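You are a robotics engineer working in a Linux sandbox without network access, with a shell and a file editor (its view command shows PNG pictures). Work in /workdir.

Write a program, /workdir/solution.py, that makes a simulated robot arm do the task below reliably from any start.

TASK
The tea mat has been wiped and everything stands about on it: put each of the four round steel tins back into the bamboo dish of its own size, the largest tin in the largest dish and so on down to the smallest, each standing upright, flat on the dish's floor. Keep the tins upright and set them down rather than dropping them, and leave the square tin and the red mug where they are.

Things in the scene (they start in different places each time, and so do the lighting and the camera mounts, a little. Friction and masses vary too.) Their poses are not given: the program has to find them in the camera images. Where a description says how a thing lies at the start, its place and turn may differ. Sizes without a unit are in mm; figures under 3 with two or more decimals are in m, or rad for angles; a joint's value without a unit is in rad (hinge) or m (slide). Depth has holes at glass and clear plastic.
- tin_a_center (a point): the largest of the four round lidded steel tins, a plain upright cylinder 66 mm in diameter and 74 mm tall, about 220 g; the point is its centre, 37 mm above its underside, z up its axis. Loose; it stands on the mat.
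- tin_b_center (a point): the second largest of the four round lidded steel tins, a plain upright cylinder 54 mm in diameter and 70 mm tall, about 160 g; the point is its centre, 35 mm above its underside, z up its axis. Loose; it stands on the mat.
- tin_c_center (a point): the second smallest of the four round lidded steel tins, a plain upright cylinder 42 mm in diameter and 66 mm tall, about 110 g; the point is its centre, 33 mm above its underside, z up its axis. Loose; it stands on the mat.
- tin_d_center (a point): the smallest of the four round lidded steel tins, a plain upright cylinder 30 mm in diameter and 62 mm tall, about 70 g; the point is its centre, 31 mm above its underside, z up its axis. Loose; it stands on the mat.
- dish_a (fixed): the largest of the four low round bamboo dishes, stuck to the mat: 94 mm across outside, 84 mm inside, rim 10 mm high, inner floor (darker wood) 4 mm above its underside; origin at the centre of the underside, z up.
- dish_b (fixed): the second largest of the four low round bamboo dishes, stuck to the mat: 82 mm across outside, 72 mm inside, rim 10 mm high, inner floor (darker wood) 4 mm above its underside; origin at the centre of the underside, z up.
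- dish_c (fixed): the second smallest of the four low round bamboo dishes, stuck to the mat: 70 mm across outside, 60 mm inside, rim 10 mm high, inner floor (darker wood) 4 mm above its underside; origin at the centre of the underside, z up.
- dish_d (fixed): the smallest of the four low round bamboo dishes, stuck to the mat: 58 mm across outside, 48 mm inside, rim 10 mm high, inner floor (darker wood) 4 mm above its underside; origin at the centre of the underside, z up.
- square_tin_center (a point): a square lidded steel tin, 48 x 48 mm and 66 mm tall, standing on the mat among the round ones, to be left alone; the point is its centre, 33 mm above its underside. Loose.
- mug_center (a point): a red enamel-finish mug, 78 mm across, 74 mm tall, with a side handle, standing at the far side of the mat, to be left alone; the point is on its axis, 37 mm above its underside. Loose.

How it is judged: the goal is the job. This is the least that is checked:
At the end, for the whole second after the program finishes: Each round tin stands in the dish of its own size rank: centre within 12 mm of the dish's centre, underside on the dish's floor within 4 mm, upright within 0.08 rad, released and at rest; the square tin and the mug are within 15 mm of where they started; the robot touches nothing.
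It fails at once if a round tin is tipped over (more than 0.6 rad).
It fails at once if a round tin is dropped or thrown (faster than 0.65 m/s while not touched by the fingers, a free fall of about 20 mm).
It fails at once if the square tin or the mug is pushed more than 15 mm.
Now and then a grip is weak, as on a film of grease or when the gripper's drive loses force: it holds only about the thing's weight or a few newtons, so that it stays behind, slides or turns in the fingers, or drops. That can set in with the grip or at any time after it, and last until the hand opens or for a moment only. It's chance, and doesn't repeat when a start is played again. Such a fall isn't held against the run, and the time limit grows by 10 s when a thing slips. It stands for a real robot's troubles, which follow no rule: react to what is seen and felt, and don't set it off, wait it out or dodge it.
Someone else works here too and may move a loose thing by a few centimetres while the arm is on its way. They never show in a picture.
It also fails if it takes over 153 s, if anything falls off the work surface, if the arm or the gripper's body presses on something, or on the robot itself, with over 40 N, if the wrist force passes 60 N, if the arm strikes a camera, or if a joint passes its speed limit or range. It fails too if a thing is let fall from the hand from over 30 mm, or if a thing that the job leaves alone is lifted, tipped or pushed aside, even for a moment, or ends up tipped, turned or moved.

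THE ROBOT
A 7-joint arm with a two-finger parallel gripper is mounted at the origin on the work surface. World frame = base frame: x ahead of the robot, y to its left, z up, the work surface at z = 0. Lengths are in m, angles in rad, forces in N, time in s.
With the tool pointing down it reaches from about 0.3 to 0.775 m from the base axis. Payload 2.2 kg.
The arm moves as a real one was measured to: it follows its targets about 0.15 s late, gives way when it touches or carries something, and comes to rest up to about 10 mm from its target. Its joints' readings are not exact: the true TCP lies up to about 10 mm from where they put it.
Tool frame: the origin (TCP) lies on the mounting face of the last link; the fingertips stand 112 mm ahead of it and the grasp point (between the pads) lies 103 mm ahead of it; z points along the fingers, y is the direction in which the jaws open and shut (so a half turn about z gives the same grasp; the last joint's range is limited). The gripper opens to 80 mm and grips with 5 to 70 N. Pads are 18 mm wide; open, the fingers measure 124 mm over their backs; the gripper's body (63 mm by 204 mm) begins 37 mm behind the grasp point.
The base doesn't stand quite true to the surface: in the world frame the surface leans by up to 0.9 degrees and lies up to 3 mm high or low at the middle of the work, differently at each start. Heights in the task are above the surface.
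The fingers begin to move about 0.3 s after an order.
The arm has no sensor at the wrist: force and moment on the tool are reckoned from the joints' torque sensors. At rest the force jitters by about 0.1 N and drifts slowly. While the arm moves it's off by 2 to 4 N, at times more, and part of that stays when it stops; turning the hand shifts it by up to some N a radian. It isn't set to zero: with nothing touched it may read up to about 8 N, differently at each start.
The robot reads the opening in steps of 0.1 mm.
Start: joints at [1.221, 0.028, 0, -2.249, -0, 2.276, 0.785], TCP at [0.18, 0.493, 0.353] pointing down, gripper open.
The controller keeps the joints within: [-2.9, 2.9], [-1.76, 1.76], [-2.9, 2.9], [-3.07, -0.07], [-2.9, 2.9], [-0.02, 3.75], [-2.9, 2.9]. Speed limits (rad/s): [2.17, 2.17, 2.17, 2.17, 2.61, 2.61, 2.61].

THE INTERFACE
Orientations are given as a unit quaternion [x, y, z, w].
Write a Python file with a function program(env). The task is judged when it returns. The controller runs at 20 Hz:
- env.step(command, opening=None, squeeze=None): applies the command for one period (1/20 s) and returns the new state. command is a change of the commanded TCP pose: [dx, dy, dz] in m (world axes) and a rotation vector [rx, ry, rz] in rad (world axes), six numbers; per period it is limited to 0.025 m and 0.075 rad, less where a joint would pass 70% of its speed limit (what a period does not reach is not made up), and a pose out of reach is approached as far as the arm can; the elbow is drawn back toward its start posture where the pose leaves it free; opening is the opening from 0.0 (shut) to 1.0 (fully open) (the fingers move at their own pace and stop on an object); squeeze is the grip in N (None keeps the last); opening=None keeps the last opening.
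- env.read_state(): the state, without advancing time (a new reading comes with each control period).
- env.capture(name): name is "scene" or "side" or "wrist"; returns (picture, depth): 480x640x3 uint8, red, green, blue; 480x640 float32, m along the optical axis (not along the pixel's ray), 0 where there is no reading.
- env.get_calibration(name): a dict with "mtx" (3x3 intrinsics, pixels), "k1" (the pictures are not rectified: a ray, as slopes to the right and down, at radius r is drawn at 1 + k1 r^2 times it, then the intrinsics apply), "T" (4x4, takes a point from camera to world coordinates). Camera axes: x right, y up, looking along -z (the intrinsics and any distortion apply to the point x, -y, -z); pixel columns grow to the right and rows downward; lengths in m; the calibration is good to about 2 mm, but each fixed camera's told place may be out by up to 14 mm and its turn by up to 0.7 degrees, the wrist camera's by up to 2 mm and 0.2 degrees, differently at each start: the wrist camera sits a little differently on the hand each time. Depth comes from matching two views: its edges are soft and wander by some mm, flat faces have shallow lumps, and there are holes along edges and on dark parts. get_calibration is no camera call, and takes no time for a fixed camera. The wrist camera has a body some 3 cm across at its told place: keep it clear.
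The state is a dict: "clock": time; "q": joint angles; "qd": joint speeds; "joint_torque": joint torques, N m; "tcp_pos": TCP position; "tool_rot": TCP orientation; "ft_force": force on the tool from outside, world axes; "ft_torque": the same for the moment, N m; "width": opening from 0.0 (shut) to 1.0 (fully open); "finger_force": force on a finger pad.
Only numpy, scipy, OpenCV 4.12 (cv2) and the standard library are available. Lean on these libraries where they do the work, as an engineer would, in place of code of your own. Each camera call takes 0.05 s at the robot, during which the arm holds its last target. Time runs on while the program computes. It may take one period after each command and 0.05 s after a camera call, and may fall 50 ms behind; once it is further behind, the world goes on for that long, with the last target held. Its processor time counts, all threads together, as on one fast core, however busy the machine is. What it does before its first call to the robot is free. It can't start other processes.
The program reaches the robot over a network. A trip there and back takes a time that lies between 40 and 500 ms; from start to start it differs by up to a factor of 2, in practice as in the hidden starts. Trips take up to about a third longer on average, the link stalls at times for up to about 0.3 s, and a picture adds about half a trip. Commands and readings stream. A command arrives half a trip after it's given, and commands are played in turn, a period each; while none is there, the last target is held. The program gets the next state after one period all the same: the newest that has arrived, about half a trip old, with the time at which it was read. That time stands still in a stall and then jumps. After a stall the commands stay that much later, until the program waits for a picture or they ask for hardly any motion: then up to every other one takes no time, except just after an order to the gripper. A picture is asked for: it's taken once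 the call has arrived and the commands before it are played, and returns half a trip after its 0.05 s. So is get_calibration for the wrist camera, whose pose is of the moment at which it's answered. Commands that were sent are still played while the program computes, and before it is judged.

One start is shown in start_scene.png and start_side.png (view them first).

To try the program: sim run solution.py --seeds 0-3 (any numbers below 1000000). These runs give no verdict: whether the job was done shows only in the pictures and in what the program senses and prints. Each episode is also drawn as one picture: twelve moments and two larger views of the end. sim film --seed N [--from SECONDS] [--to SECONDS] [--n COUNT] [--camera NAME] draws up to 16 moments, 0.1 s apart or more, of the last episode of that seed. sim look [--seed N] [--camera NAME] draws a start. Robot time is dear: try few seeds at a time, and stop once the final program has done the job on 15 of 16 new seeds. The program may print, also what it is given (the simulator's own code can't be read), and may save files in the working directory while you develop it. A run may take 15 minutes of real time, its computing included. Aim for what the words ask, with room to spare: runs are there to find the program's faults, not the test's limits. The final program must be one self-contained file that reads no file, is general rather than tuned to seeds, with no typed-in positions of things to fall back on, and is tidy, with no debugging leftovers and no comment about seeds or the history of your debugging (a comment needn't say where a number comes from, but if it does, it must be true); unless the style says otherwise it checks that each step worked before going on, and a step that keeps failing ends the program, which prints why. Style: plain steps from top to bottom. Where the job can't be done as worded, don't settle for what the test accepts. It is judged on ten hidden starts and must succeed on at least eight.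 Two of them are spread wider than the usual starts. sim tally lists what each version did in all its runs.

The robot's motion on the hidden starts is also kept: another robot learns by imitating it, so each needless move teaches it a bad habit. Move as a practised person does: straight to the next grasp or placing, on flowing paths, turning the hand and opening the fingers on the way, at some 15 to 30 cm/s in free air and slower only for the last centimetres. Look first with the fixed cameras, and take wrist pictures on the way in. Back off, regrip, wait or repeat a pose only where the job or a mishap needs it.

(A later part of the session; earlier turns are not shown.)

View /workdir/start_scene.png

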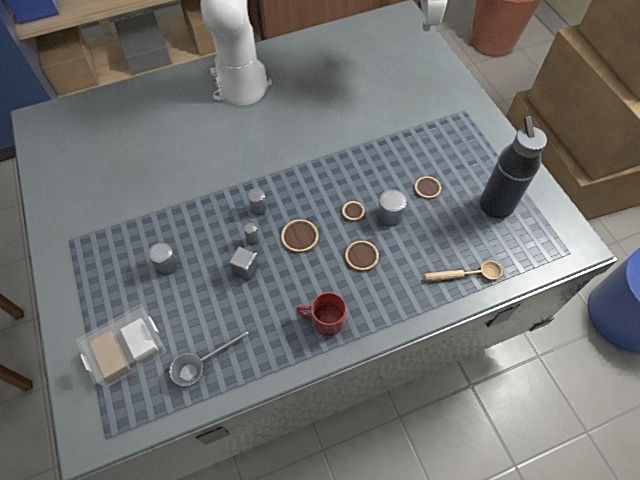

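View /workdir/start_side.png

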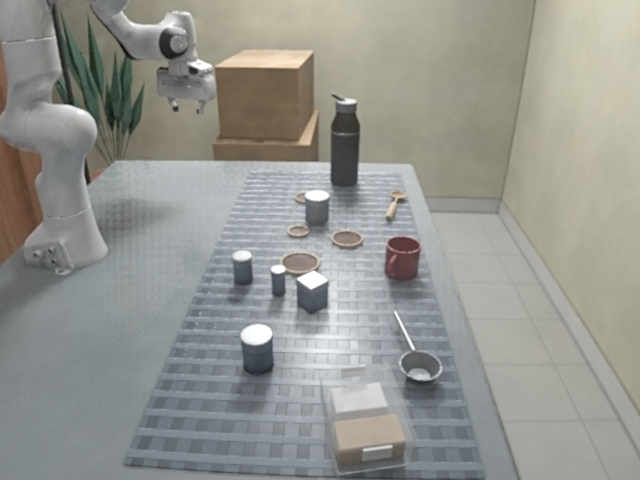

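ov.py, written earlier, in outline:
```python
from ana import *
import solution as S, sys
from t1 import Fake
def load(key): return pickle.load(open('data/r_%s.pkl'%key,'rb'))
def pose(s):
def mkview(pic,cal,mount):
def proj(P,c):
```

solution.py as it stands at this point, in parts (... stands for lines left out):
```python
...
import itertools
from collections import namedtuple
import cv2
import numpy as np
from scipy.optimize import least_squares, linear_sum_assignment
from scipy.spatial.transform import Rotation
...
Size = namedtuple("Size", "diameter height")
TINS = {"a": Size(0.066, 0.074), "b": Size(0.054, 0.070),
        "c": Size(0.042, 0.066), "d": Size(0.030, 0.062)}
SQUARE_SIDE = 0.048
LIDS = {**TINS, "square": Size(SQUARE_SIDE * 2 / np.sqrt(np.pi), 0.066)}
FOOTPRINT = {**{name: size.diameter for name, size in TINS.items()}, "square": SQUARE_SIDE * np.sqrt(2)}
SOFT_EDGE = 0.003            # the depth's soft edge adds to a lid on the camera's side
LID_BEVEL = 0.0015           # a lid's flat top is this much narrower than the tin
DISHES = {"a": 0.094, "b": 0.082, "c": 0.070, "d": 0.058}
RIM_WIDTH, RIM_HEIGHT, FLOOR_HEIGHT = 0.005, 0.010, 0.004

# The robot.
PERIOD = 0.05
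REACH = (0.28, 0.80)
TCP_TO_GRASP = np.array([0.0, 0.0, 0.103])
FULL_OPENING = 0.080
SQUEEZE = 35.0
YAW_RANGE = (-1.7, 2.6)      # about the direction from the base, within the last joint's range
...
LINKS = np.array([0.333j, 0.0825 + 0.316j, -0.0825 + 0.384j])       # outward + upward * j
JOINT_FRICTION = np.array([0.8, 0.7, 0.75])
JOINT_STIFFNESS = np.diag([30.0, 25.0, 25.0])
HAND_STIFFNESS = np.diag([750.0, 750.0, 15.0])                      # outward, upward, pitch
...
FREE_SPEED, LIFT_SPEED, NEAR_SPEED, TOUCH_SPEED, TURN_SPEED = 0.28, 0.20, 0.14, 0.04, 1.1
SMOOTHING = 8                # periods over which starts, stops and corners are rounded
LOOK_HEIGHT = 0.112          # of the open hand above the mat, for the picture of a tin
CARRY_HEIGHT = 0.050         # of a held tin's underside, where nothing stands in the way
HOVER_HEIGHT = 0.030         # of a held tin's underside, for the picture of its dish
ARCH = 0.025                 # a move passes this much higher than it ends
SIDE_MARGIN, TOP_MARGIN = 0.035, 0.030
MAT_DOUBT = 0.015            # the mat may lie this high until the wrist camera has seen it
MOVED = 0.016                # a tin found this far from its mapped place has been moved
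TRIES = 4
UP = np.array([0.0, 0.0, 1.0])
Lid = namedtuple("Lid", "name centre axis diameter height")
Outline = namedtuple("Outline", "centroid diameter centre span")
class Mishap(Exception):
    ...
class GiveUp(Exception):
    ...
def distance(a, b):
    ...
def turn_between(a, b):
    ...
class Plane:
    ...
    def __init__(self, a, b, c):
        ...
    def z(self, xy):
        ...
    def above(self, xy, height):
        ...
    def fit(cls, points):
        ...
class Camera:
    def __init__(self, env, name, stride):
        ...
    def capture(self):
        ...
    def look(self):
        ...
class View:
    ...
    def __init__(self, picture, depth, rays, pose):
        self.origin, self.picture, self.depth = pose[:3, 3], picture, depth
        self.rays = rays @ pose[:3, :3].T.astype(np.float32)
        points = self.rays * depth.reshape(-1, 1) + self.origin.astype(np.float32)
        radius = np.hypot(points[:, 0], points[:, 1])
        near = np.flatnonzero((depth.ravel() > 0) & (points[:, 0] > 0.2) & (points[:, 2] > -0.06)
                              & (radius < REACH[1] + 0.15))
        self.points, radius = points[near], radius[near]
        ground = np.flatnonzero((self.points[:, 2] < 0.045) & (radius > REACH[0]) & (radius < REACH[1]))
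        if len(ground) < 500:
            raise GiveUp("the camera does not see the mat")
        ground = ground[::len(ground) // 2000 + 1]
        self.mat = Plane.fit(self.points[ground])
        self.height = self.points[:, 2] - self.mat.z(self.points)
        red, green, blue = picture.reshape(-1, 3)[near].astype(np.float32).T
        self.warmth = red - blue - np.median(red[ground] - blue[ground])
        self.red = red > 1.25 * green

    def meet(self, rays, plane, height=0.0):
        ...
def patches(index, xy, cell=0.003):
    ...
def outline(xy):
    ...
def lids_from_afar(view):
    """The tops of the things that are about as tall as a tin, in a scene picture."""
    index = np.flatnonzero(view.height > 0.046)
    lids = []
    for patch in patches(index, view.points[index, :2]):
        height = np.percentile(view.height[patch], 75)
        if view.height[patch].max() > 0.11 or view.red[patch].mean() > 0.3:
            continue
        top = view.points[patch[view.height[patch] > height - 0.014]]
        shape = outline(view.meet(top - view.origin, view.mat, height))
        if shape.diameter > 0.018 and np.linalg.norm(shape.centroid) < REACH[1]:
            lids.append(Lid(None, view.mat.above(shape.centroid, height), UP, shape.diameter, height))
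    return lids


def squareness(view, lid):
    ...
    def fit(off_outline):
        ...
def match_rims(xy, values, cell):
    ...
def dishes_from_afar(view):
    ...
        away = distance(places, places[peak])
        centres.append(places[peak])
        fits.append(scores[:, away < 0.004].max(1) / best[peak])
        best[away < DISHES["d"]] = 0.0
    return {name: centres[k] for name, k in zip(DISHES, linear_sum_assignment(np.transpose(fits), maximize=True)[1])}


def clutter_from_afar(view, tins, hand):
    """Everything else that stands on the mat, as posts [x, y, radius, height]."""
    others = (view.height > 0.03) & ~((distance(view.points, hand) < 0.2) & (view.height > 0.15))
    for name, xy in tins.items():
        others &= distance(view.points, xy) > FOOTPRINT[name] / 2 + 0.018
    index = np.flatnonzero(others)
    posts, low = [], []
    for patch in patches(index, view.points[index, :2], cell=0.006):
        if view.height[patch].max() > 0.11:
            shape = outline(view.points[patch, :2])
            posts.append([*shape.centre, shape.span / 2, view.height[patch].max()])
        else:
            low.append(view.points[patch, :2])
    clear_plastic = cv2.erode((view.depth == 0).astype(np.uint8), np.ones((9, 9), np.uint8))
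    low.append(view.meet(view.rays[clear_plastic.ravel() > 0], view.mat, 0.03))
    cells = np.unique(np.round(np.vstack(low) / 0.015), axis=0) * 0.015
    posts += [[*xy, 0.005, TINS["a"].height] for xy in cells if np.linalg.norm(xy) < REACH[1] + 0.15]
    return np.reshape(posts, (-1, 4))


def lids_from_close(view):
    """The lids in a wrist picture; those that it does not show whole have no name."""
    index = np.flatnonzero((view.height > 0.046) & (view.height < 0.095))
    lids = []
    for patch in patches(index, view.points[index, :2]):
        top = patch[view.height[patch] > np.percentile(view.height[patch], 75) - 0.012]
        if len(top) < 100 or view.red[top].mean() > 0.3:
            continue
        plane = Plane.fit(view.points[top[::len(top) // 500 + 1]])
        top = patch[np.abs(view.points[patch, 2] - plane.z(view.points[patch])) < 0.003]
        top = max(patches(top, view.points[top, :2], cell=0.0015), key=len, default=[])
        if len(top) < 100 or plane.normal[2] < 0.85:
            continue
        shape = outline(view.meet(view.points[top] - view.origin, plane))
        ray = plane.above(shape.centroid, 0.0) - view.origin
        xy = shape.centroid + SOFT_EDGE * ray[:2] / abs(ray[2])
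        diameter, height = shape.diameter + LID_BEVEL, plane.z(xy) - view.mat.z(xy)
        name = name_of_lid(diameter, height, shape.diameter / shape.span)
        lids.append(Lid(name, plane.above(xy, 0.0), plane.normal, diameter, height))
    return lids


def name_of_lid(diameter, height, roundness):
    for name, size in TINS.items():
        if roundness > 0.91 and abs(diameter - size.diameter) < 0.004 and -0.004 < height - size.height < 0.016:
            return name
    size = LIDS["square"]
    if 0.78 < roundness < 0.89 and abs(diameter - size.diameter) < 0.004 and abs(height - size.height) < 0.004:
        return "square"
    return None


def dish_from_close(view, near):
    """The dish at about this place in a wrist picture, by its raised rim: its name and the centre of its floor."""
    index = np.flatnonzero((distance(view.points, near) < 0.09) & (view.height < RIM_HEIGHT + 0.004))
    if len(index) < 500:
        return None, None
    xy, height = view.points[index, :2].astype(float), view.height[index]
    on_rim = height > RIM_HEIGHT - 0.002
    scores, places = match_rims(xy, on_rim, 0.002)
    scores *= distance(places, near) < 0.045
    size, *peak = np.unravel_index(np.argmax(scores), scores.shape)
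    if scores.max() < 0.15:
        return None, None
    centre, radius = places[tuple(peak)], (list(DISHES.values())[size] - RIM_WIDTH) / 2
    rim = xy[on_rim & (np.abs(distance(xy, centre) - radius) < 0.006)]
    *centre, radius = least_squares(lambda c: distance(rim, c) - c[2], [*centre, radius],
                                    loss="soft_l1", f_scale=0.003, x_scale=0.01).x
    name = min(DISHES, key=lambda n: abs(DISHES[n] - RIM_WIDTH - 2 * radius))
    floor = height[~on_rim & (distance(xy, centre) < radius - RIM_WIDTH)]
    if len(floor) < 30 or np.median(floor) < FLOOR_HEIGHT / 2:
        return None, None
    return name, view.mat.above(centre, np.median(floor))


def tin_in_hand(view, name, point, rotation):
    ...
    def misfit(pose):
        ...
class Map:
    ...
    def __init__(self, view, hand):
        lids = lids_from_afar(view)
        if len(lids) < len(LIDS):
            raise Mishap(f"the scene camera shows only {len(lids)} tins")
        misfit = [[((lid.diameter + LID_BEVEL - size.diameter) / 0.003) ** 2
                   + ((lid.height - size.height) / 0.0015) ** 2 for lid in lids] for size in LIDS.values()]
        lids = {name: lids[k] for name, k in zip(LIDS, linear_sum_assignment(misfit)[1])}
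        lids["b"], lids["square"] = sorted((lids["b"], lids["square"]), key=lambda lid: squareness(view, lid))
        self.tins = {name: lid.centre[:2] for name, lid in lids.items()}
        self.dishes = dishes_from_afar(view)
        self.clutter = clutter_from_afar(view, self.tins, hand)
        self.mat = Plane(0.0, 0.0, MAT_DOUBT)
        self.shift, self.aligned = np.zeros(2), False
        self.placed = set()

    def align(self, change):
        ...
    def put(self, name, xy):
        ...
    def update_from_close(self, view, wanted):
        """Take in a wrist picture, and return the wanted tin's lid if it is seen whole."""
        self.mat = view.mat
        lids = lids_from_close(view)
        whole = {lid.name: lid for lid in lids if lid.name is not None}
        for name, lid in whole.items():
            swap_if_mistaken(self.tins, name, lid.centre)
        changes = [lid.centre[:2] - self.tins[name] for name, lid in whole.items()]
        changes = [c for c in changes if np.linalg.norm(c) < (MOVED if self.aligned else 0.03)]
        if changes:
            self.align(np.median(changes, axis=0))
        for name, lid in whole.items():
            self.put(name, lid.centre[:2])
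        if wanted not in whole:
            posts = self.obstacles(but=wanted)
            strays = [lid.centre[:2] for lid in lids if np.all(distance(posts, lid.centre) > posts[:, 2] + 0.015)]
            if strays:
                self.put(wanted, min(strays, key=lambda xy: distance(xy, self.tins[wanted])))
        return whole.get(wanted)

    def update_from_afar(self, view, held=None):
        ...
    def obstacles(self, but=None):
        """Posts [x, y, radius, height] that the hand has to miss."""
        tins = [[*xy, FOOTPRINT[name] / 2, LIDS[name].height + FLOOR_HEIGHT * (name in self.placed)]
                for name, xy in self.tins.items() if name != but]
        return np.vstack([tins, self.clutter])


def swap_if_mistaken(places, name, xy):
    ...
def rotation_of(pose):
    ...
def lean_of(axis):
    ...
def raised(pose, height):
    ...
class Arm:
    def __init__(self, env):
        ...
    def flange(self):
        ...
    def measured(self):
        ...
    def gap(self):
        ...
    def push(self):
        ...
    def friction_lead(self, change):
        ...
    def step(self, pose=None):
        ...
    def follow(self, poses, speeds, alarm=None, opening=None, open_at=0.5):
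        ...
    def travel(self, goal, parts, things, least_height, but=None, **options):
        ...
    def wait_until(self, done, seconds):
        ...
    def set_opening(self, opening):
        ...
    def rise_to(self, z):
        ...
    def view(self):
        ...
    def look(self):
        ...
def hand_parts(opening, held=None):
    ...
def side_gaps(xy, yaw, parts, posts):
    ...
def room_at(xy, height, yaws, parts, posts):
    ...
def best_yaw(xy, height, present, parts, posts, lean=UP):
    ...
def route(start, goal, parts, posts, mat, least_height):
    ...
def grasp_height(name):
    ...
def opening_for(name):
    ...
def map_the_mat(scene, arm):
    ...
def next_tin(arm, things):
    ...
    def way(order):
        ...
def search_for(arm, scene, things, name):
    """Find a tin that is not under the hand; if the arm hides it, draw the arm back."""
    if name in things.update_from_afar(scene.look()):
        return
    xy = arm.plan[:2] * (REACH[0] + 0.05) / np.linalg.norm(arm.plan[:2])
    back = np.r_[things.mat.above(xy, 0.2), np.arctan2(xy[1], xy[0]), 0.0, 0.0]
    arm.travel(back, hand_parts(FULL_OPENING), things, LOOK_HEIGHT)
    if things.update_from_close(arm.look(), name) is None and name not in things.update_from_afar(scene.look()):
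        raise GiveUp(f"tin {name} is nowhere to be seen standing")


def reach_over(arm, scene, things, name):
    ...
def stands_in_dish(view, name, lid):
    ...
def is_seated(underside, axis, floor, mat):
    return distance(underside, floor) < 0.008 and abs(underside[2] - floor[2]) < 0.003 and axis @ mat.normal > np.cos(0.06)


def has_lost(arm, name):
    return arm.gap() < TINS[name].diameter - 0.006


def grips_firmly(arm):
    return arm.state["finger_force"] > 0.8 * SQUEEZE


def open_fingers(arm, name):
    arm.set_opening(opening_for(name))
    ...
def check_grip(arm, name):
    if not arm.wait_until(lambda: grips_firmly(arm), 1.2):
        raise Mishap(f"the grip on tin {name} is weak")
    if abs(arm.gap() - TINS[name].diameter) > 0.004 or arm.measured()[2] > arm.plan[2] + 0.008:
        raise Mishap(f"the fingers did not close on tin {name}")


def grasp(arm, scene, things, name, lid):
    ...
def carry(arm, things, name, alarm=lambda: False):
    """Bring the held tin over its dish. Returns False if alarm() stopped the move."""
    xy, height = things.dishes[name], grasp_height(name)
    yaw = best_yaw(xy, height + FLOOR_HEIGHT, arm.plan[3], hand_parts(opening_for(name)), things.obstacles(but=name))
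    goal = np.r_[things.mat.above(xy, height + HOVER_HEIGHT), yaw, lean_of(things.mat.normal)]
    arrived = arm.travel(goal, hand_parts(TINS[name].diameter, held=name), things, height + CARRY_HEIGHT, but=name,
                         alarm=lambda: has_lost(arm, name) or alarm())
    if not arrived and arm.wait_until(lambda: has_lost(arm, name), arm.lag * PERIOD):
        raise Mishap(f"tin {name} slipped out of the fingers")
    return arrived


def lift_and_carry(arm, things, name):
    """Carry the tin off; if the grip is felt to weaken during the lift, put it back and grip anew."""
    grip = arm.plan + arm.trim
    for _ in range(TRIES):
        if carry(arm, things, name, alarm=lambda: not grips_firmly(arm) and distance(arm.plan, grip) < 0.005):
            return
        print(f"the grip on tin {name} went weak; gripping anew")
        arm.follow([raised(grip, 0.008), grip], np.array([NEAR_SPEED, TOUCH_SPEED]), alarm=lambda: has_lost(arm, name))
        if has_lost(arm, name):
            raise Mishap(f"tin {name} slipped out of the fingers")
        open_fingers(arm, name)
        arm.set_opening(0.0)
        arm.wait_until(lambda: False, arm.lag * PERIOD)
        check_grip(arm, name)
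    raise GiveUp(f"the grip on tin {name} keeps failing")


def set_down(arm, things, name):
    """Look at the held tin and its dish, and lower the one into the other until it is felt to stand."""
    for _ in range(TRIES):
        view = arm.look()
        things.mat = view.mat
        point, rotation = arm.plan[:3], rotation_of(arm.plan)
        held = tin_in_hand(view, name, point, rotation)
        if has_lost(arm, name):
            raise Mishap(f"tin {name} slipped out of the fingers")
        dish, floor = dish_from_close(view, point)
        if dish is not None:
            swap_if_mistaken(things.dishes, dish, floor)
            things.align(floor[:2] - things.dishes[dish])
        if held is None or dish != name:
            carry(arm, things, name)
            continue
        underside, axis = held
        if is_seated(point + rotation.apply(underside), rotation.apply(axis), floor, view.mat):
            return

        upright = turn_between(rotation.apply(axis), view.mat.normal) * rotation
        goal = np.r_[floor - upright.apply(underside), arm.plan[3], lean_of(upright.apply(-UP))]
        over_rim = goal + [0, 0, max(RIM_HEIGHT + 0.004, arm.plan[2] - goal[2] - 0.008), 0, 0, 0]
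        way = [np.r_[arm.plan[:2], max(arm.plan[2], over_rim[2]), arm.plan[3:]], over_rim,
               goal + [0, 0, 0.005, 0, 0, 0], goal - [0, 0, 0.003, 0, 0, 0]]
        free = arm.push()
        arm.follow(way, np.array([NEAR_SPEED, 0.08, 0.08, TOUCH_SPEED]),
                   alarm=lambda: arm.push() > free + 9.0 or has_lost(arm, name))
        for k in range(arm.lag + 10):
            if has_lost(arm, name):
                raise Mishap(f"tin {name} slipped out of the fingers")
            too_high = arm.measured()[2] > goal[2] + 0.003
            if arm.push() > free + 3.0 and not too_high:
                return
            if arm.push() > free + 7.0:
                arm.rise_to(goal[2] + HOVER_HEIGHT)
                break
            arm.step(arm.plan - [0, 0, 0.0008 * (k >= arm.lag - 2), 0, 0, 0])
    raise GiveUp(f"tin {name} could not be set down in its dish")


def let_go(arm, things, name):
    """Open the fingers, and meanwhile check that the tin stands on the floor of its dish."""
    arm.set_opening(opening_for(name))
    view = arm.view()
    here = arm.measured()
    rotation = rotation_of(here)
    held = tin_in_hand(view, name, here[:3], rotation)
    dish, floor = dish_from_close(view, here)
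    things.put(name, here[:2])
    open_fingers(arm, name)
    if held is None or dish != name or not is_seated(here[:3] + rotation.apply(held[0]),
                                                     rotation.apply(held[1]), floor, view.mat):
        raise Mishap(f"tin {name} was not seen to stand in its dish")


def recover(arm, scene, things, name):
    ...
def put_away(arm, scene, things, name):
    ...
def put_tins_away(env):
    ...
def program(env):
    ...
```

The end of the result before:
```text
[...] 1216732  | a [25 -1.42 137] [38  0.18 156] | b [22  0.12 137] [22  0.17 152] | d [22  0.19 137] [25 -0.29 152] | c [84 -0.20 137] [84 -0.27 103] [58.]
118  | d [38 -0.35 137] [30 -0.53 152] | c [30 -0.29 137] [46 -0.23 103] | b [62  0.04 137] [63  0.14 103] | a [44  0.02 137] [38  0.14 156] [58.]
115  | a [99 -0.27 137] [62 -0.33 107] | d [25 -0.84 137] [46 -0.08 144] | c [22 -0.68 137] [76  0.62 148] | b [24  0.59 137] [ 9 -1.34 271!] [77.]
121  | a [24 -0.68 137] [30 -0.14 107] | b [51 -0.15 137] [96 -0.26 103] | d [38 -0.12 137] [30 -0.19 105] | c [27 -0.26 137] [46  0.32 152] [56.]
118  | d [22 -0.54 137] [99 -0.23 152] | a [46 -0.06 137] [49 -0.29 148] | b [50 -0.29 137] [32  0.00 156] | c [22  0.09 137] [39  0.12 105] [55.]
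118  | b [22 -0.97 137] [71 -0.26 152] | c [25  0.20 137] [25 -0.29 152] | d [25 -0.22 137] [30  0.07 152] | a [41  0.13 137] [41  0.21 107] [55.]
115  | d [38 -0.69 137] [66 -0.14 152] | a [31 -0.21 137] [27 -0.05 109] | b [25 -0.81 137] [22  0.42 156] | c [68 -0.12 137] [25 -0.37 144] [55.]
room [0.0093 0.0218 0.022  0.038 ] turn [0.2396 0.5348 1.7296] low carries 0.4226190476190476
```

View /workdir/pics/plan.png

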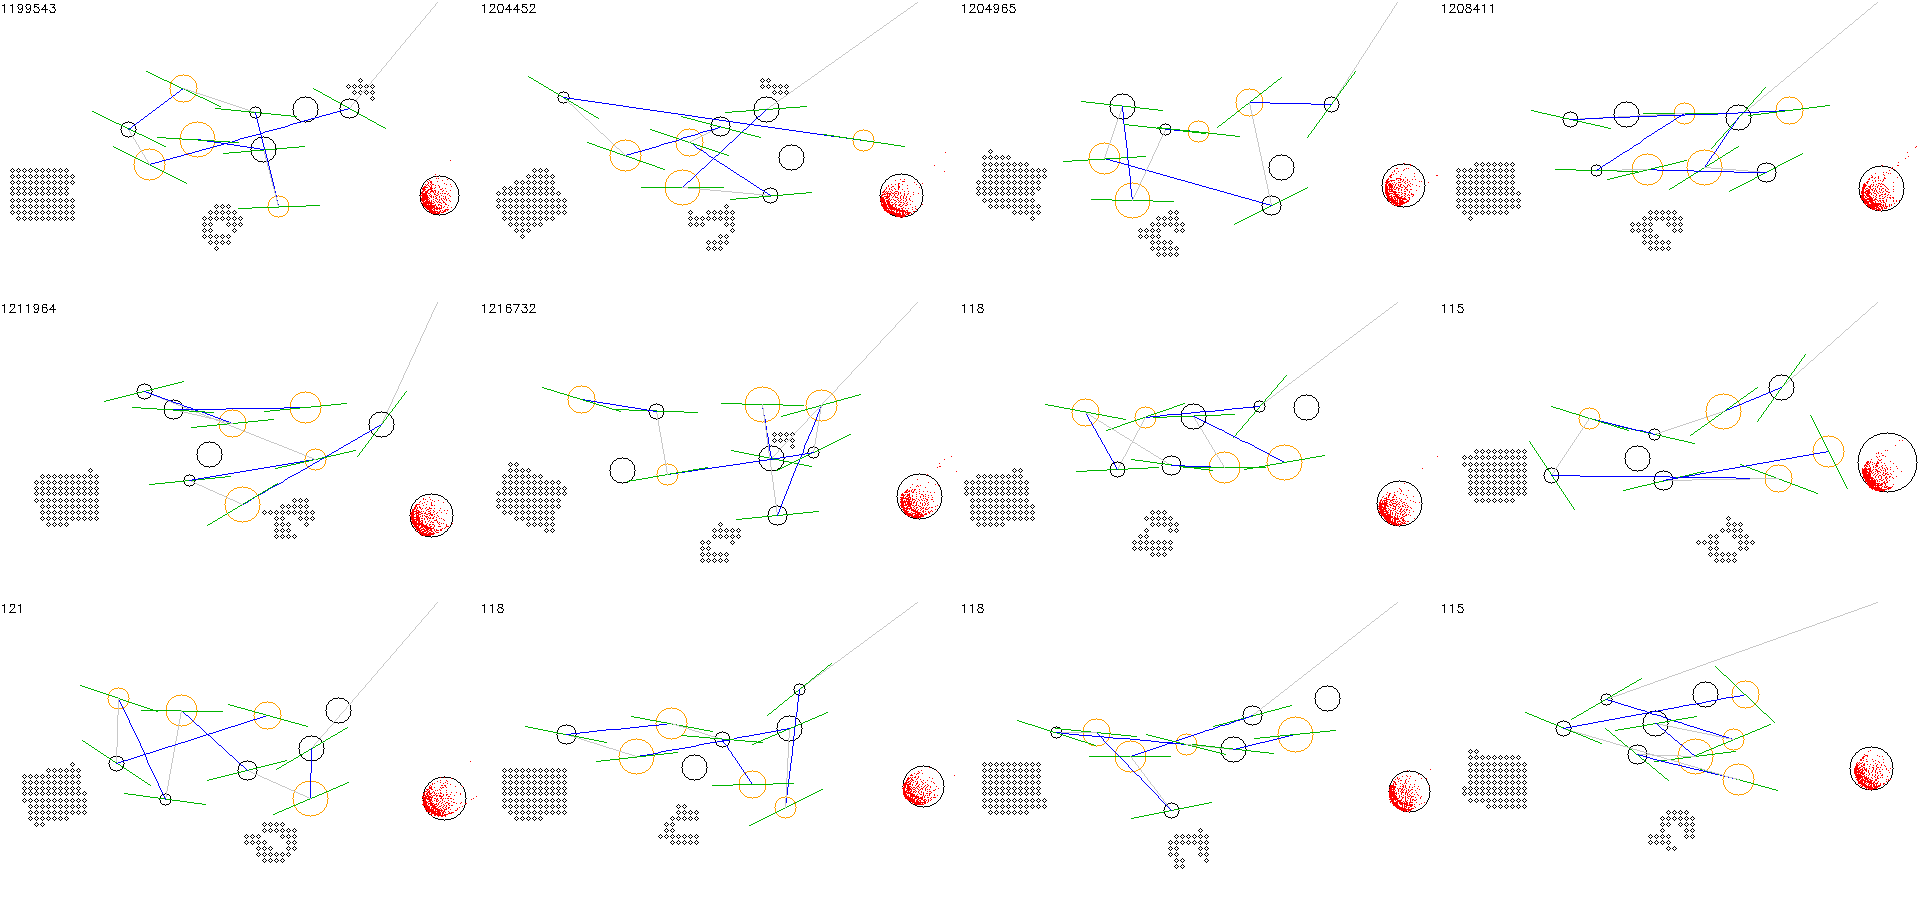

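```bash
cd /workdir; python3 - <<'E'
s=open('solution.py').read()
def rep(a,b):
    global s
    assert s.count(a)==1,a
    s=s.replace(a,b)
def between(a,b,new):
    global s
    i=s.index(a); j=s.index(b,i); s=s[:i]+new+s[j:]
rep("        self.points, radius = points[near], radius[near]\n","        self.pixels, self.points, radius = near, points[near], radius[near]\n")
rep('''    index = np.flatnonzero(view.height > 0.046)
    lids = []
    for patch in patches(index, view.points[index, :2]):
        height = np.percentile(view.height[patch], 75)
        if view.height[patch].max() > 0.11 or''','''    index = np.flatnonzero((view.height > 0.046) & (view.height < TALL))
    lids = []
    for patch in patches(index, view.points[index, :2]):
        height = np.percentile(view.height[patch], 75)
        if view.height[patch].max() > TALL - 0.005 or''')
rep("TRIES = 4\n","TALL = 0.100                 # anything higher is no tin\nTRIES = 4\n")
between("def clutter_from_afar","def lids_from_close",'''def posts_on(xy):
    """Cover these places with thin posts [x, y, radius, height] as tall as the mug."""
    cells = np.unique(np.round(xy / 0.012), axis=0) * 0.012
    cells = cells[np.linalg.norm(cells, axis=1) < REACH[1] + 0.15]
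    return np.c_[cells, np.tile([0.004, MUG_HEIGHT], (len(cells), 1))]


def clutter_from_afar(view, tins, hand):
    """Everything else that stands on the mat, as posts."""
    jump = cv2.morphologyEx(view.depth, cv2.MORPH_GRADIENT, np.ones((3, 3), np.uint8)).ravel()[view.pixels]
    others = (view.height > 0.025) & ((jump < 0.025) | view.red)
    others &= (distance(view.points, hand) > 0.2) | (view.height < 0.15)
    for name, xy in tins.items():
        others &= distance(view.points, xy) > FOOTPRINT[name] / 2 + 0.025 * ~view.red
    index = np.flatnonzero(others)
    posts = []
    for patch in patches(index, view.points[index, :2], cell=0.006):
        if view.height[patch].max() > TALL:
            shape = outline(view.points[patch, :2])
            posts.append([[*shape.centre, shape.span / 2 + 0.004, view.height[patch].max() + 0.02]])
        else:
            posts.append(posts_on(view.points[patch, :2]))
    clear_plastic = cv2.erode((view.depth == 0).astype(np.uint8), np.ones((9, 9), np.uint8))
    return np.vstack(posts + [posts_on(view.meet(view.rays[clear_plastic.ravel() > 0], view.mat, 0.03))])


''')
rep("RIM_WIDTH, RIM_HEIGHT, FLOOR_HEIGHT = 0.005, 0.010, 0.004\n","RIM_WIDTH, RIM_HEIGHT, FLOOR_HEIGHT = 0.005, 0.010, 0.004\nMUG_HEIGHT = 0.074\n")
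rep('''    index = np.flatnonzero((view.height > 0.046) & (view.height < 0.095))
    lids = []
''','''    hand = np.zeros(view.depth.shape, np.uint8)
    hand.flat[view.pixels[view.height > TALL]] = 1
    at_edge = cv2.dilate(hand, np.ones((11, 11), np.uint8), borderType=cv2.BORDER_CONSTANT, borderValue=1)
    index = np.flatnonzero((view.height > 0.046) & (view.height < TALL))
    lids = []
''')
rep('''        name = name_of_lid(diameter, height, shape.diameter / shape.span)
''','''        roundness = shape.diameter / shape.span
        whole = roundness > 0.93 or not at_edge.flat[view.pixels[top]].any()
        name = name_of_lid(diameter, height, roundness) if whole else None
''')
between("def name_of_lid","def dish_from_close",'''def name_of_lid(diameter, height, roundness):
    name = min(TINS, key=lambda n: abs(TINS[n].diameter - diameter))
    if name == "b" and roundness < 0.92 and height < (TINS["b"].height + LIDS["square"].height) / 2 + 0.001:
        return "square"
    size = TINS[name]
    fits = roundness > 0.84 and abs(diameter - size.diameter) < 0.005 and -0.003 < height - size.height < 0.016
    return name if fits else None


''')
rep('''        if wanted not in whole:
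            posts''','''        self.mug = posts_on(view.points[view.red & (view.height > 0.03) & (view.height < TALL), :2])
        if wanted not in whole:
            posts''')
rep("        self.clutter = clutter_from_afar(view, self.tins, hand)\n","        self.clutter = clutter_from_afar(view, self.tins, hand)\n        self.mug = np.empty((0, 4))         # as much of it as the last wrist picture showed\n")
rep("np.vstack([tins, self.clutter])","np.vstack([tins, self.clutter, self.mug])")
rep("(REACH[0] + 0.05) /","(REACH[0] + 0.07) /")

between("def lift_and_carry","def let_go",'''def lift_and_carry(arm, things, name):
    """Carry the tin off; if the grip is felt to weaken during the lift, put it back and grip anew."""
    grip = arm.plan + arm.trim
    for _ in range(TRIES):
        if carry(arm, things, name, alarm=lambda: not grips_firmly(arm) and distance(arm.plan, grip) < 0.005):
            return
        if grips_firmly(arm):
            continue
        print(f"the grip on tin {name} went weak; gripping anew")
        lower(arm, name, [raised(grip, 0.008), grip], [NEAR_SPEED, TOUCH_SPEED])
        open_fingers(arm, name)
        arm.set_opening(0.0)
        check_grip(arm, name)
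    raise GiveUp(f"the grip on tin {name} keeps failing")


def lower(arm, name, poses, speeds):
    """Go down with the tin, stopping early if it bears on something."""
    free = arm.push()
    arm.follow(poses, speeds, alarm=lambda: arm.push() > free + 8.0 or has_lost(arm, name))
    check_held(arm, name)


def touch_down(arm, name, goal):
    """Lower the tin over the rim and onto the floor. True if it is felt to stop at the floor's height."""
    free = arm.push()
    over_rim = raised(goal, max(RIM_HEIGHT + 0.004, arm.plan[2] - goal[2] - 0.006))
    clear = raised(arm.plan, max(over_rim[2] - arm.plan[2], 0.0))
    lower(arm, name, [clear, over_rim, raised(goal, 0.005), raised(goal, -0.005)], [NEAR_SPEED, 0.08, 0.08, TOUCH_SPEED])
    for k in range(arm.lag + 8):
        check_held(arm, name)
        z = arm.measured()[2]
        held_up = np.abs(arm.state["qd"][[1, 3]]).max() < 0.015 and z > arm.plan[2] + 0.0025
        if z < goal[2] + 0.003 and (held_up or arm.push() > free + 3.0):
            return True
        if arm.push() > free + 6.0:
            break
        arm.step(raised(arm.plan, -0.0008 if k >= arm.lag else 0.0))
    arm.rise_to(goal[2] + HOVER_HEIGHT)
    return False


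def set_down(arm, things, name):
    """Look at the held tin and its dish, and stand the one in the middle of the other."""
    for _ in range(TRIES):
        view = arm.look()
        check_held(arm, name)
        things.mat = view.mat
        point, rotation = arm.plan[:3], rotation_of(arm.plan)
        held = tin_in_hand(view, name, point, rotation)
        dish, floor = dish_from_close(view, point)
        if dish is not None:
            swap_if_mistaken(things.dishes, dish, floor)
            things.align(floor[:2] - things.dishes[dish])
        if held is None or dish != name:
            carry(arm, things, name)
            continue
        underside, axis = held
        if is_seated(point + rotation.apply(underside), rotation.apply(axis), floor, view.mat):
            return
        upright = turn_between(rotation.apply(axis), view.mat.normal) * rotation
        if touch_down(arm, name, np.r_[floor - upright.apply(underside), arm.plan[3], lean_of(upright.apply(-UP))]):
            return
    raise GiveUp(f"tin {name} could not be set down in its dish")


''')
rep('''def grips_firmly''','''def check_held(arm, name):
    if has_lost(arm, name):
        raise Mishap(f"tin {name} slipped out of the fingers")


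def grips_firmly''')
rep('''    if not arrived and arm.wait_until(lambda: has_lost(arm, name), arm.lag * PERIOD):
        raise Mishap(f"tin {name} slipped out of the fingers")
    return arrived''','''    if not arrived:
        arm.wait_until(lambda: has_lost(arm, name), arm.lag * PERIOD)
    check_held(arm, name)
    return arrived''')
rep("arm.wait_until(lambda: grips_firmly(arm), 1.2)","arm.wait_until(lambda: grips_firmly(arm), 1.6)")
open('solution.py','w').write(s)
E
OMP_NUM_THREADS=1 python3 plan.py | tail -16
cat > t6.py <<'E'
from ov import *
st={}
for f in sorted(glob.glob('data/r_*')):
    steps,pics,cal,ev,mount=load(f[7:-4])
    v,c=mkview(pics[0],cal,mount); M=S.Map(v,pics[0][2]['tcp_pos'])
    for e in ev:
        if e[0] not in('grasp',): continue
        v,c=mkview(pics[e[3]-1],cal,mount)
        o=S.name_of_lid
        def spy(d,h,r):
            n=o(d,h,r); st.setdefault(n,[]).append((d*1e3,h*1e3,r)); return n
        S.name_of_lid=spy; l=M.update_from_close(v,e[1][0]); S.name_of_lid=o
        if l is None: print('miss',f,e)
        if len(M.mug): print(f,'mug cells',len(M.mug),'uncovered by',np.round(np.sort(S.distance(M.mug[:,None],M.clutter[None]).min(1))[-3:]*1e3))
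for n,x in st.items(): print(n,len(x),np.min(x,0),np.mean(x,0),np.max(x,0))
E
python3 t6.py
```

View /workdir/pics/plan.png

```text
1193334  | d [27 -0.14 137] [47 -0.81 144] | c [26 -0.23 137] [36 -0.00 148] | b [56 -0.15 137] [30  0.08 113] | a [45  0.04 137] [56  0.28 107] [47.]
1194258  | a [53 -0.27 137] [46 -0.52 107] | b [30 -1.01 137] [70  0.28 156] | d [36 -0.14 137] [30  0.30 152] | c [22  0.10 137] [22 -0.05 103] [46.]
1197195  | c [22 -0.66 137] [67 -0.02 103] | a [77 -0.13 137] [38 -0.25 148] | b [43 -0.23 137] [38 -0.16 117] | d [49 -0.12 137] [30  0.18 117] [45.]
1199543  | b [38 -0.29 137] [50 -0.52 152] | c [32 -0.38 137] [69 -0.15 103] | d [27  0.11 137] [30  0.05 152] | a [46  0.05 137] [38 -0.15 107] [46.]
1204452  | a [36 -0.43 137] [42 -0.40 152] | c [22 -0.07 137] [24 -0.65 148] | b [26  0.06 137] [26 -0.08 148] | d [76 -0.20 137] [28  0.47 148] [45.]
1204965  | c [65 -0.28 137] [92 -0.29 103] | b [27 -0.19 137] [53 -0.41 105] | a [45 -0.18 137] [25  0.09 156] | d [44 -0.09 137] [38  0.01 103] [45.]
1208411  | a [83 -0.38 137] [38 -0.28 107] | b [25 -0.08 137] [22 -0.24 156] | d [22 -0.28 137] [46  0.04 152] | c [38 -0.23 137] [99  0.35 144] [44.]
1211964  | a [99 -0.29 137] [27 -0.38 156] | d [14 -0.45 137] [47  0.12 156] | c [24  0.03 137] [27 -0.14 148] | b [30 -0.16 137] [62  0.15 148] [44.]
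1216732  | a [41 -0.46 137] [99 -0.22 107] | b [22 -0.12 137] [29  0.25 140] | d [33 -0.13 137] [26 -0.29 103] | c [84 -0.28 137] [84 -0.27 103] [44.]
118  | d [38 -0.35 137] [30 -0.53 152] | c [30 -0.29 137] [46 -0.23 103] | b [62  0.04 137] [63  0.14 103] | a [44  0.02 137] [38  0.14 156] [44.]
115  | a [99 -0.27 137] [62 -0.33 107] | d [25 -0.84 137] [46 -0.08 144] | c [22 -0.44 137] [76  0.46 148] | b [24  0.51 137] [15  0.10 268!] [45.]
121  | a [24 -0.68 137] [34 -0.14 107] | b [51 -0.15 137] [96 -0.26 103] | d [38 -0.12 137] [30 -0.19 105] | c [24 -0.26 137] [46  0.32 152] [47.]
118  | d [22 -0.54 137] [99 -0.23 152] | a [46 -0.06 137] [49 -0.29 148] | b [50 -0.29 137] [32  0.00 156] | c [22  0.09 137] [39  0.12 105] [44.]
118  | b [22 -0.97 137] [71 -0.26 152] | c [28 -0.04 137] [25 -0.05 152] | d [25 -0.22 137] [30  0.07 152] | a [41  0.13 137] [41  0.21 107] [45.]
115  | d [38 -0.69 137] [66 -0.14 152] | a [31 -0.21 137] [27 -0.05 109] | b [25 -0.81 137] [22  0.42 156] | c [68 -0.12 137] [25 -0.37 144] [45.]
room [0.0084 0.0219 0.0228 0.038 ] turn [0.244  0.4905 1.2083] low carries 0.4523809523809524
data/r_1156785.pkl mug cells 2 uncovered by [297. 311.]
data/r_1156785.pkl mug cells 2 uncovered by [52. 88.]
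data/r_1156785.pkl mug cells 1 uncovered by [239.]
data/r_1159154.pkl mug cells 3 uncovered by [107. 154. 166.]
data/r_1159154.pkl mug cells 1 uncovered by [103.]
data/r_1172769.pkl mug cells 3 uncovered by [290. 301. 333.]
data/r_1172769.pkl mug cells 44 uncovered by [164. 168. 195.]
data/r_1172769.pkl mug cells 9 uncovered by [233. 236. 244.]
data/r_1174178.pkl mug cells 2 uncovered by [255. 354.]
data/r_1174178.pkl mug cells 2 uncovered by [207. 217.]
data/r_1174178.pkl mug cells 1 uncovered by [210.]
data/r_1182924.pkl mug cells 1 uncovered by [290.]
data/r_1182924.pkl mug cells 1 uncovered by [198.]
data/r_1186228.pkl mug cells 37 uncovered by [174. 186. 222.]
data/r_1186228.pkl mug cells 7 uncovered by [285. 302. 309.]
data/r_1186228.pkl mug cells 1 uncovered by [312.]
data/r_1186228.pkl mug cells 2 uncovered by [265. 317.]
data/r_1186357.pkl mug cells 1 uncovered by [397.]
data/r_1187020.pkl mug cells 39 uncovered by [163. 165. 168.]
data/r_1188186.pkl mug cells 4 uncovered by [341. 349. 384.]
data/r_1188186.pkl mug cells 2 uncovered by [138. 172.]
data/r_1188186.pkl mug cells 2 uncovered by [182. 195.]
data/r_1188186.pkl mug cells 4 uncovered by [178. 239. 290.]
data/r_1192372.pkl mug cells 1 uncovered by [278.]
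data/r_1192372.pkl mug cells 40 uncovered by [ 23.  23. 228.]
data/r_1197755.pkl mug cells 3 uncovered by [186. 226. 234.]
data/r_1197755.pkl mug cells 10 uncovered by [198. 208. 244.]
data/r_1197755.pkl mug cells 4 uncovered by [207. 234. 239.]
data/r_1216121.pkl mug cells 2 uncovered by [177. 232.]
data/r_1216121.pkl mug cells 8 uncovered by [248. 266. 288.]
data/r_1216121.pkl mug cells 1 uncovered by [220.]
a 15 [64.3296 74.6427  0.9485] [65.7525 75.0131  0.975 ] [66.2485 75.3774  0.9811]
d 16 [29.8689 62.5968  0.9223] [30.386  63.6366  0.9458] [31.053  67.0647  0.9619]
square 3 [53.8997 66.2051  0.8247] [54.2198 66.3685  0.827 ] [54.5005 66.6866  0.8294]
c 15 [41.8004 66.7077  0.9437] [42.2128 67.4651  0.9619] [42.9651 70.8275  0.9757]
b 13 [53.4842 70.7538  0.968 ] [53.8841 70.9898  0.9721] [54.1701 71.2299  0.9799]
```

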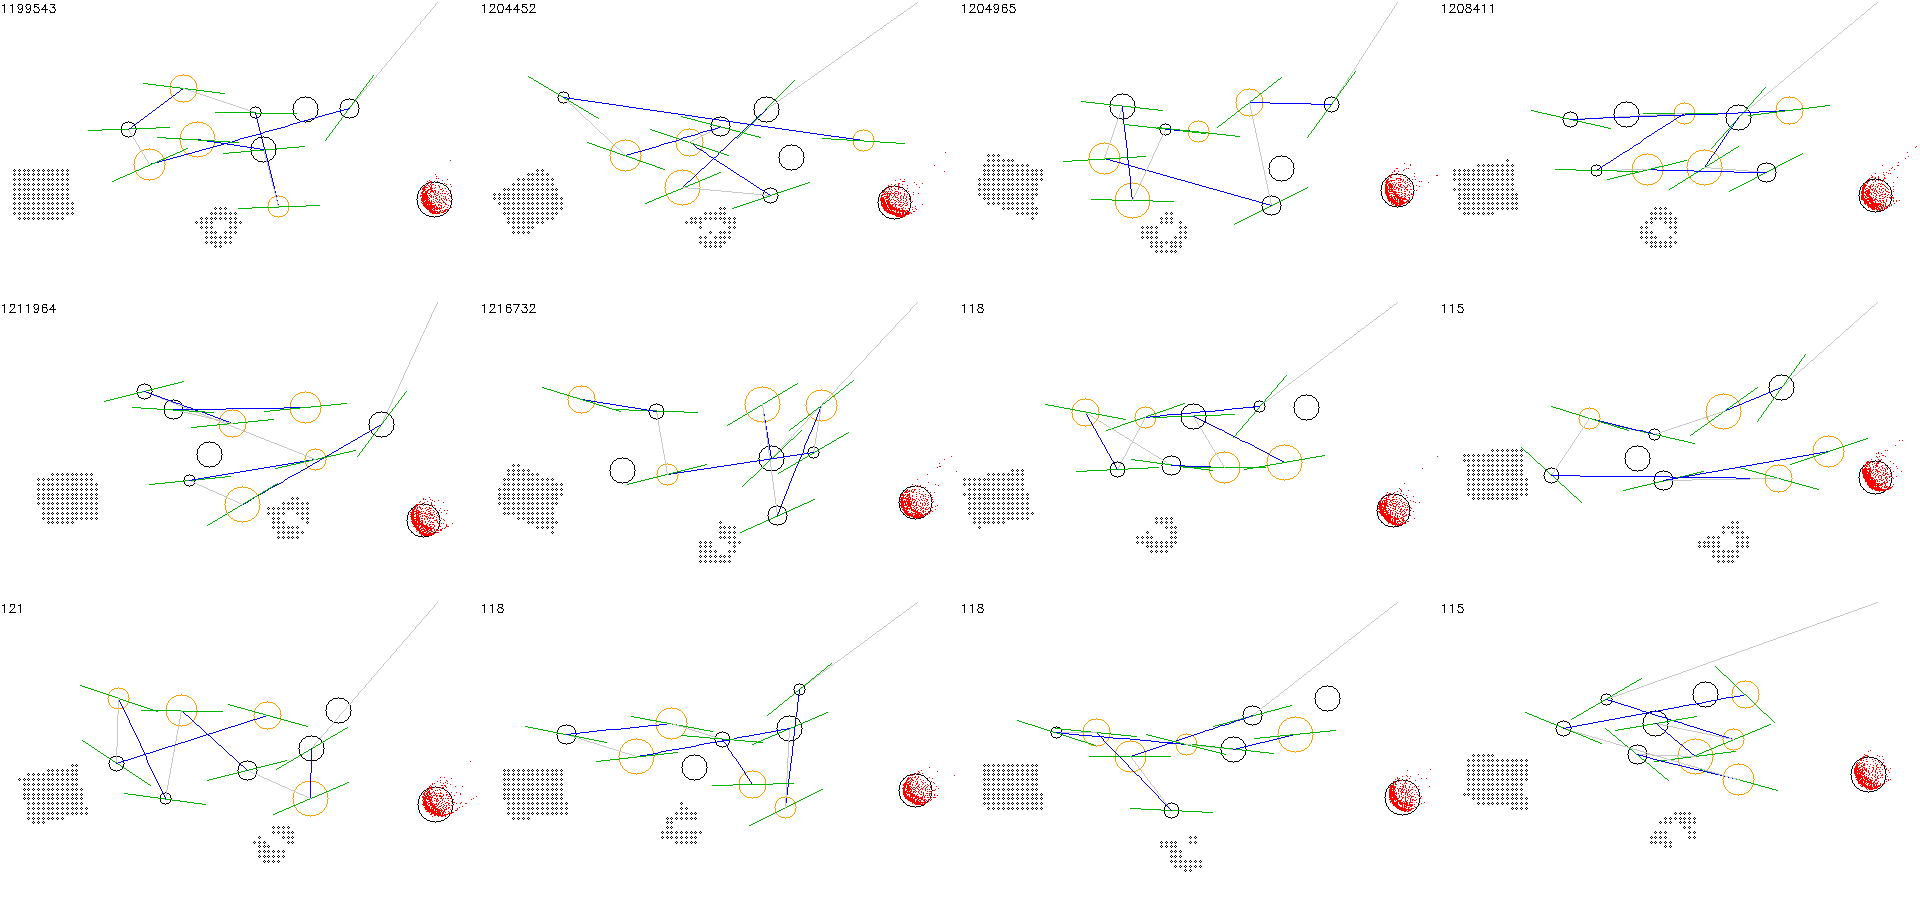

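```bash
cd /workdir; python3 - <<'E'
s=open('solution.py').read()
def rep(a,b):
    global s
    assert s.count(a)==1,a
    s=s.replace(a,b)
def between(a,b,new):
    global s
    i=s.index(a); j=s.index(b,i); s=s[:i]+new+s[j:]
between("def posts_on","def lids_from_close",'''def clutter_from_afar(view, hand):
    """The mug, the clear plastic box and the tall things, as posts [x, y, radius, height]."""
    mug = cv2.morphologyEx(view.redness, cv2.MORPH_OPEN, np.ones((3, 3), np.uint8))
    clear_plastic = cv2.erode((view.depth == 0).astype(np.uint8), np.ones((9, 9), np.uint8))
    xy = np.vstack([view.meet(view.rays[mug.ravel() > 0], view.mat, MUG_HEIGHT - 0.01),
                    view.meet(view.rays[clear_plastic.ravel() > 0], view.mat, MUG_HEIGHT / 2)])
    cells = np.unique(np.round(xy[np.linalg.norm(xy, axis=1) < REACH[1] + 0.1] / 0.012), axis=0) * 0.012
    posts = [[*cell, 0.004, MUG_HEIGHT] for cell in cells]
    index = np.flatnonzero((view.height > TALL) & (distance(view.points, hand) > 0.2))
    for patch in patches(index, view.points[index, :2], cell=0.005):
        xy = view.points[patch, :2] - view.origin[:2]
        along = xy.mean(0) / np.linalg.norm(xy.mean(0))
        across = np.array([-along[1], along[0]])
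        left, right = np.percentile(xy @ across, [1, 99])
        radius = (right - left) / 2
        centre = view.origin[:2] + along * (np.percentile(xy @ along, 2) + radius) + across * (left + right) / 2
        posts.append([*centre, radius + 0.004, view.height[patch].max() + 0.02])
    return np.reshape(posts, (-1, 4))


''')
between("        red, green, blue = picture","    def meet",'''        red, green, blue = cv2.split(picture.astype(np.float32))
        self.redness = ((red > 1.3 * green + 5.0) & (green - blue < 0.25 * (red - green))).astype(np.uint8)
        self.red = self.redness.ravel()[near] > 0
        warmth = (red - blue).ravel()[near]
        self.warmth = warmth - np.median(warmth[ground])

''')
rep("clutter_from_afar(view, self.tins, hand)\n        self.mug = np.empty((0, 4))         # as much of it as the last wrist picture showed\n","clutter_from_afar(view, hand)\n")
rep("        self.mug = posts_on(view.points[view.red & (view.height > 0.03) & (view.height < TALL), :2])\n","")
rep(", self.clutter, self.mug])",", self.clutter])")
rep('''    if name == "b" and roundness < 0.92 and height < (TINS["b"].height + LIDS["square"].height) / 2 + 0.001:''','''    if name == "b" and roundness < 0.9:''')
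open('solution.py','w').write(s)
t=open('t6.py').read()
i=t.index("        if len(M.mug)"); j=t.index("for n,x in st")
t=t[:i]+'''        m=cv2.morphologyEx(v.redness,cv2.MORPH_OPEN,np.ones((5,5),np.uint8)).ravel()[v.pixels]>0
        q=v.points[m&(v.height>.035)&(v.height<.1)][::5]
        q=q[S.distance(q[:,None],np.array(list(M.tins.values()))[None]).min(1)>.045] if len(q) else q
        if len(q)>20: print(f,'mug pts',len(q),'uncovered by',np.round(np.percentile(S.distance(q[:,None],M.clutter[None]).min(1)-.004,[50,90,99])*1e3))
'''+t[j:]
open('t6.py','w').write(t)
E
OMP_NUM_THREADS=1 python3 plan.py | tail -8; python3 t6.py; OMP_NUM_THREADS=1 python3 t3.py | awk '{print $2,$3,$(NF-9),$(NF-8),$(NF-7),$(NF-6),$(NF-4),$(NF-2)}' | paste - - -
```

View /workdir/pics/plan.png

```text
1216732  | a [41 -0.46 137] [99 -0.22 107] | b [22 -0.12 137] [29  0.25 140] | d [33 -0.13 137] [26 -0.29 103] | c [84 -0.28 137] [84 -0.27 103] [43.]
118  | d [38 -0.35 137] [30 -0.53 152] | c [30 -0.29 137] [46 -0.23 103] | b [62  0.04 137] [63  0.14 103] | a [44  0.02 137] [38  0.14 156] [45.]
115  | a [99 -0.27 137] [62 -0.33 107] | d [25 -0.84 137] [46 -0.08 144] | c [22 -0.44 137] [76  0.46 148] | b [24  0.51 137] [22  0.18 148] [46.]
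121  | a [24 -0.68 137] [38 -0.14 107] | b [51 -0.15 137] [96 -0.26 103] | d [38 -0.12 137] [30 -0.19 105] | c [27 -0.18 137] [46  0.32 152] [46.]
118  | d [22 -0.54 137] [99 -0.23 152] | a [46 -0.06 137] [49 -0.29 148] | b [50 -0.29 137] [32  0.00 156] | c [22  0.09 137] [39  0.12 105] [42.]
118  | b [22 -0.97 137] [71 -0.26 152] | c [28 -0.04 137] [25 -0.05 152] | d [25 -0.22 137] [30  0.07 152] | a [41  0.13 137] [41  0.21 107] [45.]
115  | d [38 -0.69 137] [66 -0.14 152] | a [31 -0.21 137] [29 -0.05 109] | b [27  0.55 137] [35 -0.22 156] | c [46 -0.44 137] [26  0.75 144] [45.]
room [0.014  0.022  0.0235 0.038 ] turn [0.2372 0.4952 1.2083] low carries 0.4523809523809524
data/r_1172769.pkl mug pts 903 uncovered by [1. 3. 4.]
data/r_1186228.pkl mug pts 677 uncovered by [0. 2. 3.]
data/r_1187020.pkl mug pts 622 uncovered by [1. 3. 4.]
data/r_1192372.pkl mug pts 816 uncovered by [1. 3. 4.]
a 15 [64.3296 74.6427  0.9485] [65.7525 75.0131  0.975 ] [66.2485 75.3774  0.9811]
d 16 [29.8689 62.5968  0.9223] [30.386  63.6366  0.9458] [31.053  67.0647  0.9619]
square 3 [53.8997 66.2051  0.8247] [54.2198 66.3685  0.827 ] [54.5005 66.6866  0.8294]
c 15 [41.8004 66.7077  0.9437] [42.2128 67.4651  0.9619] [42.9651 70.8275  0.9757]
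b 13 [53.4842 70.7538  0.968 ] [53.8841 70.9898  0.9721] [54.1701 71.2299  0.9799]
0.17 5 [32, 29, 30, 33] 0.82 9	0.17 5 [32, 31, 33, 30] 0.75 5	0.21 5 [29, 31, 30, 30] 0.75 7
0.20 5 [23, 25, 23, 23] 0.73 6	0.18 5 [25, 25, 25, 21] 0.77 8	0.19 5 [28, 26, 28, 29] 0.75 8
0.19 5 [28, 28, 29, 28] 0.69 9	0.17 5 [28, 29, 28, 30] 0.72 8	0.17 5 [29, 28, 30, 31] 0.69 8
0.17 5 [26, 22, 27, 26] 0.85 8	0.15 5 [28, 29, 28, 29] 0.77 6	0.18 5 [24, 24, 25, 23] 0.71 8
0.17 5 [31, 31, 31, 26] 0.79 11	0.16 5 [28, 26, 31, 28] 0.76 10	0.21 5 [26, 27, 30, 28] 0.78 6
0.16 5 [28, 27, 29, 29] 0.75 6	0.18 5 [20, 22, 20, 20] 0.76 5	0.15 5 [28, 32, 31, 32] 0.76 8
0.15 5 [27, 29, 29, 26] 0.79 9	0.17 5 [23, 24, 23, 24] 0.74 7	0.17 5 [28, 29, 28, 29] 0.77 5
0.17 5 [22, 22, 24, 29] 0.77 8	0.17 5 [25, 24, 25, 25] 0.75 5	0.15 5 [26, 26, 31, 29] 0.79 6
0.16 5 [21, 25, 27, 27] 0.76 7	0.14 5 [29, 28, 29, 26] 0.78 9	0.14 5 [26, 28, 28, 27] 0.70 5
0.13 5 [22, 25, 24, 25] 0.70 8	0.16 5 [29, 28, 29, 30] 0.78 6	0.15 5 [25, 24, 26, 28] 0.75 7
0.15 5 [30, 30, 29, 31] 0.74 7	0.15 5 [29, 28, 26, 28] 0.73 6	0.18 5 [27, 25, 17, 20] 0.77 5
0.17 5 [32, 31, 29, 30] 0.75 6	0.16 5 [32, 30, 33, 31] 0.80 7	0.18 5 [20, 21, 24, 25] 0.78 8
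0.17 5 [21, 20, 22, 20] 0.78 5	0.17 5 [27, 22, 24, 27] 0.75 9
```

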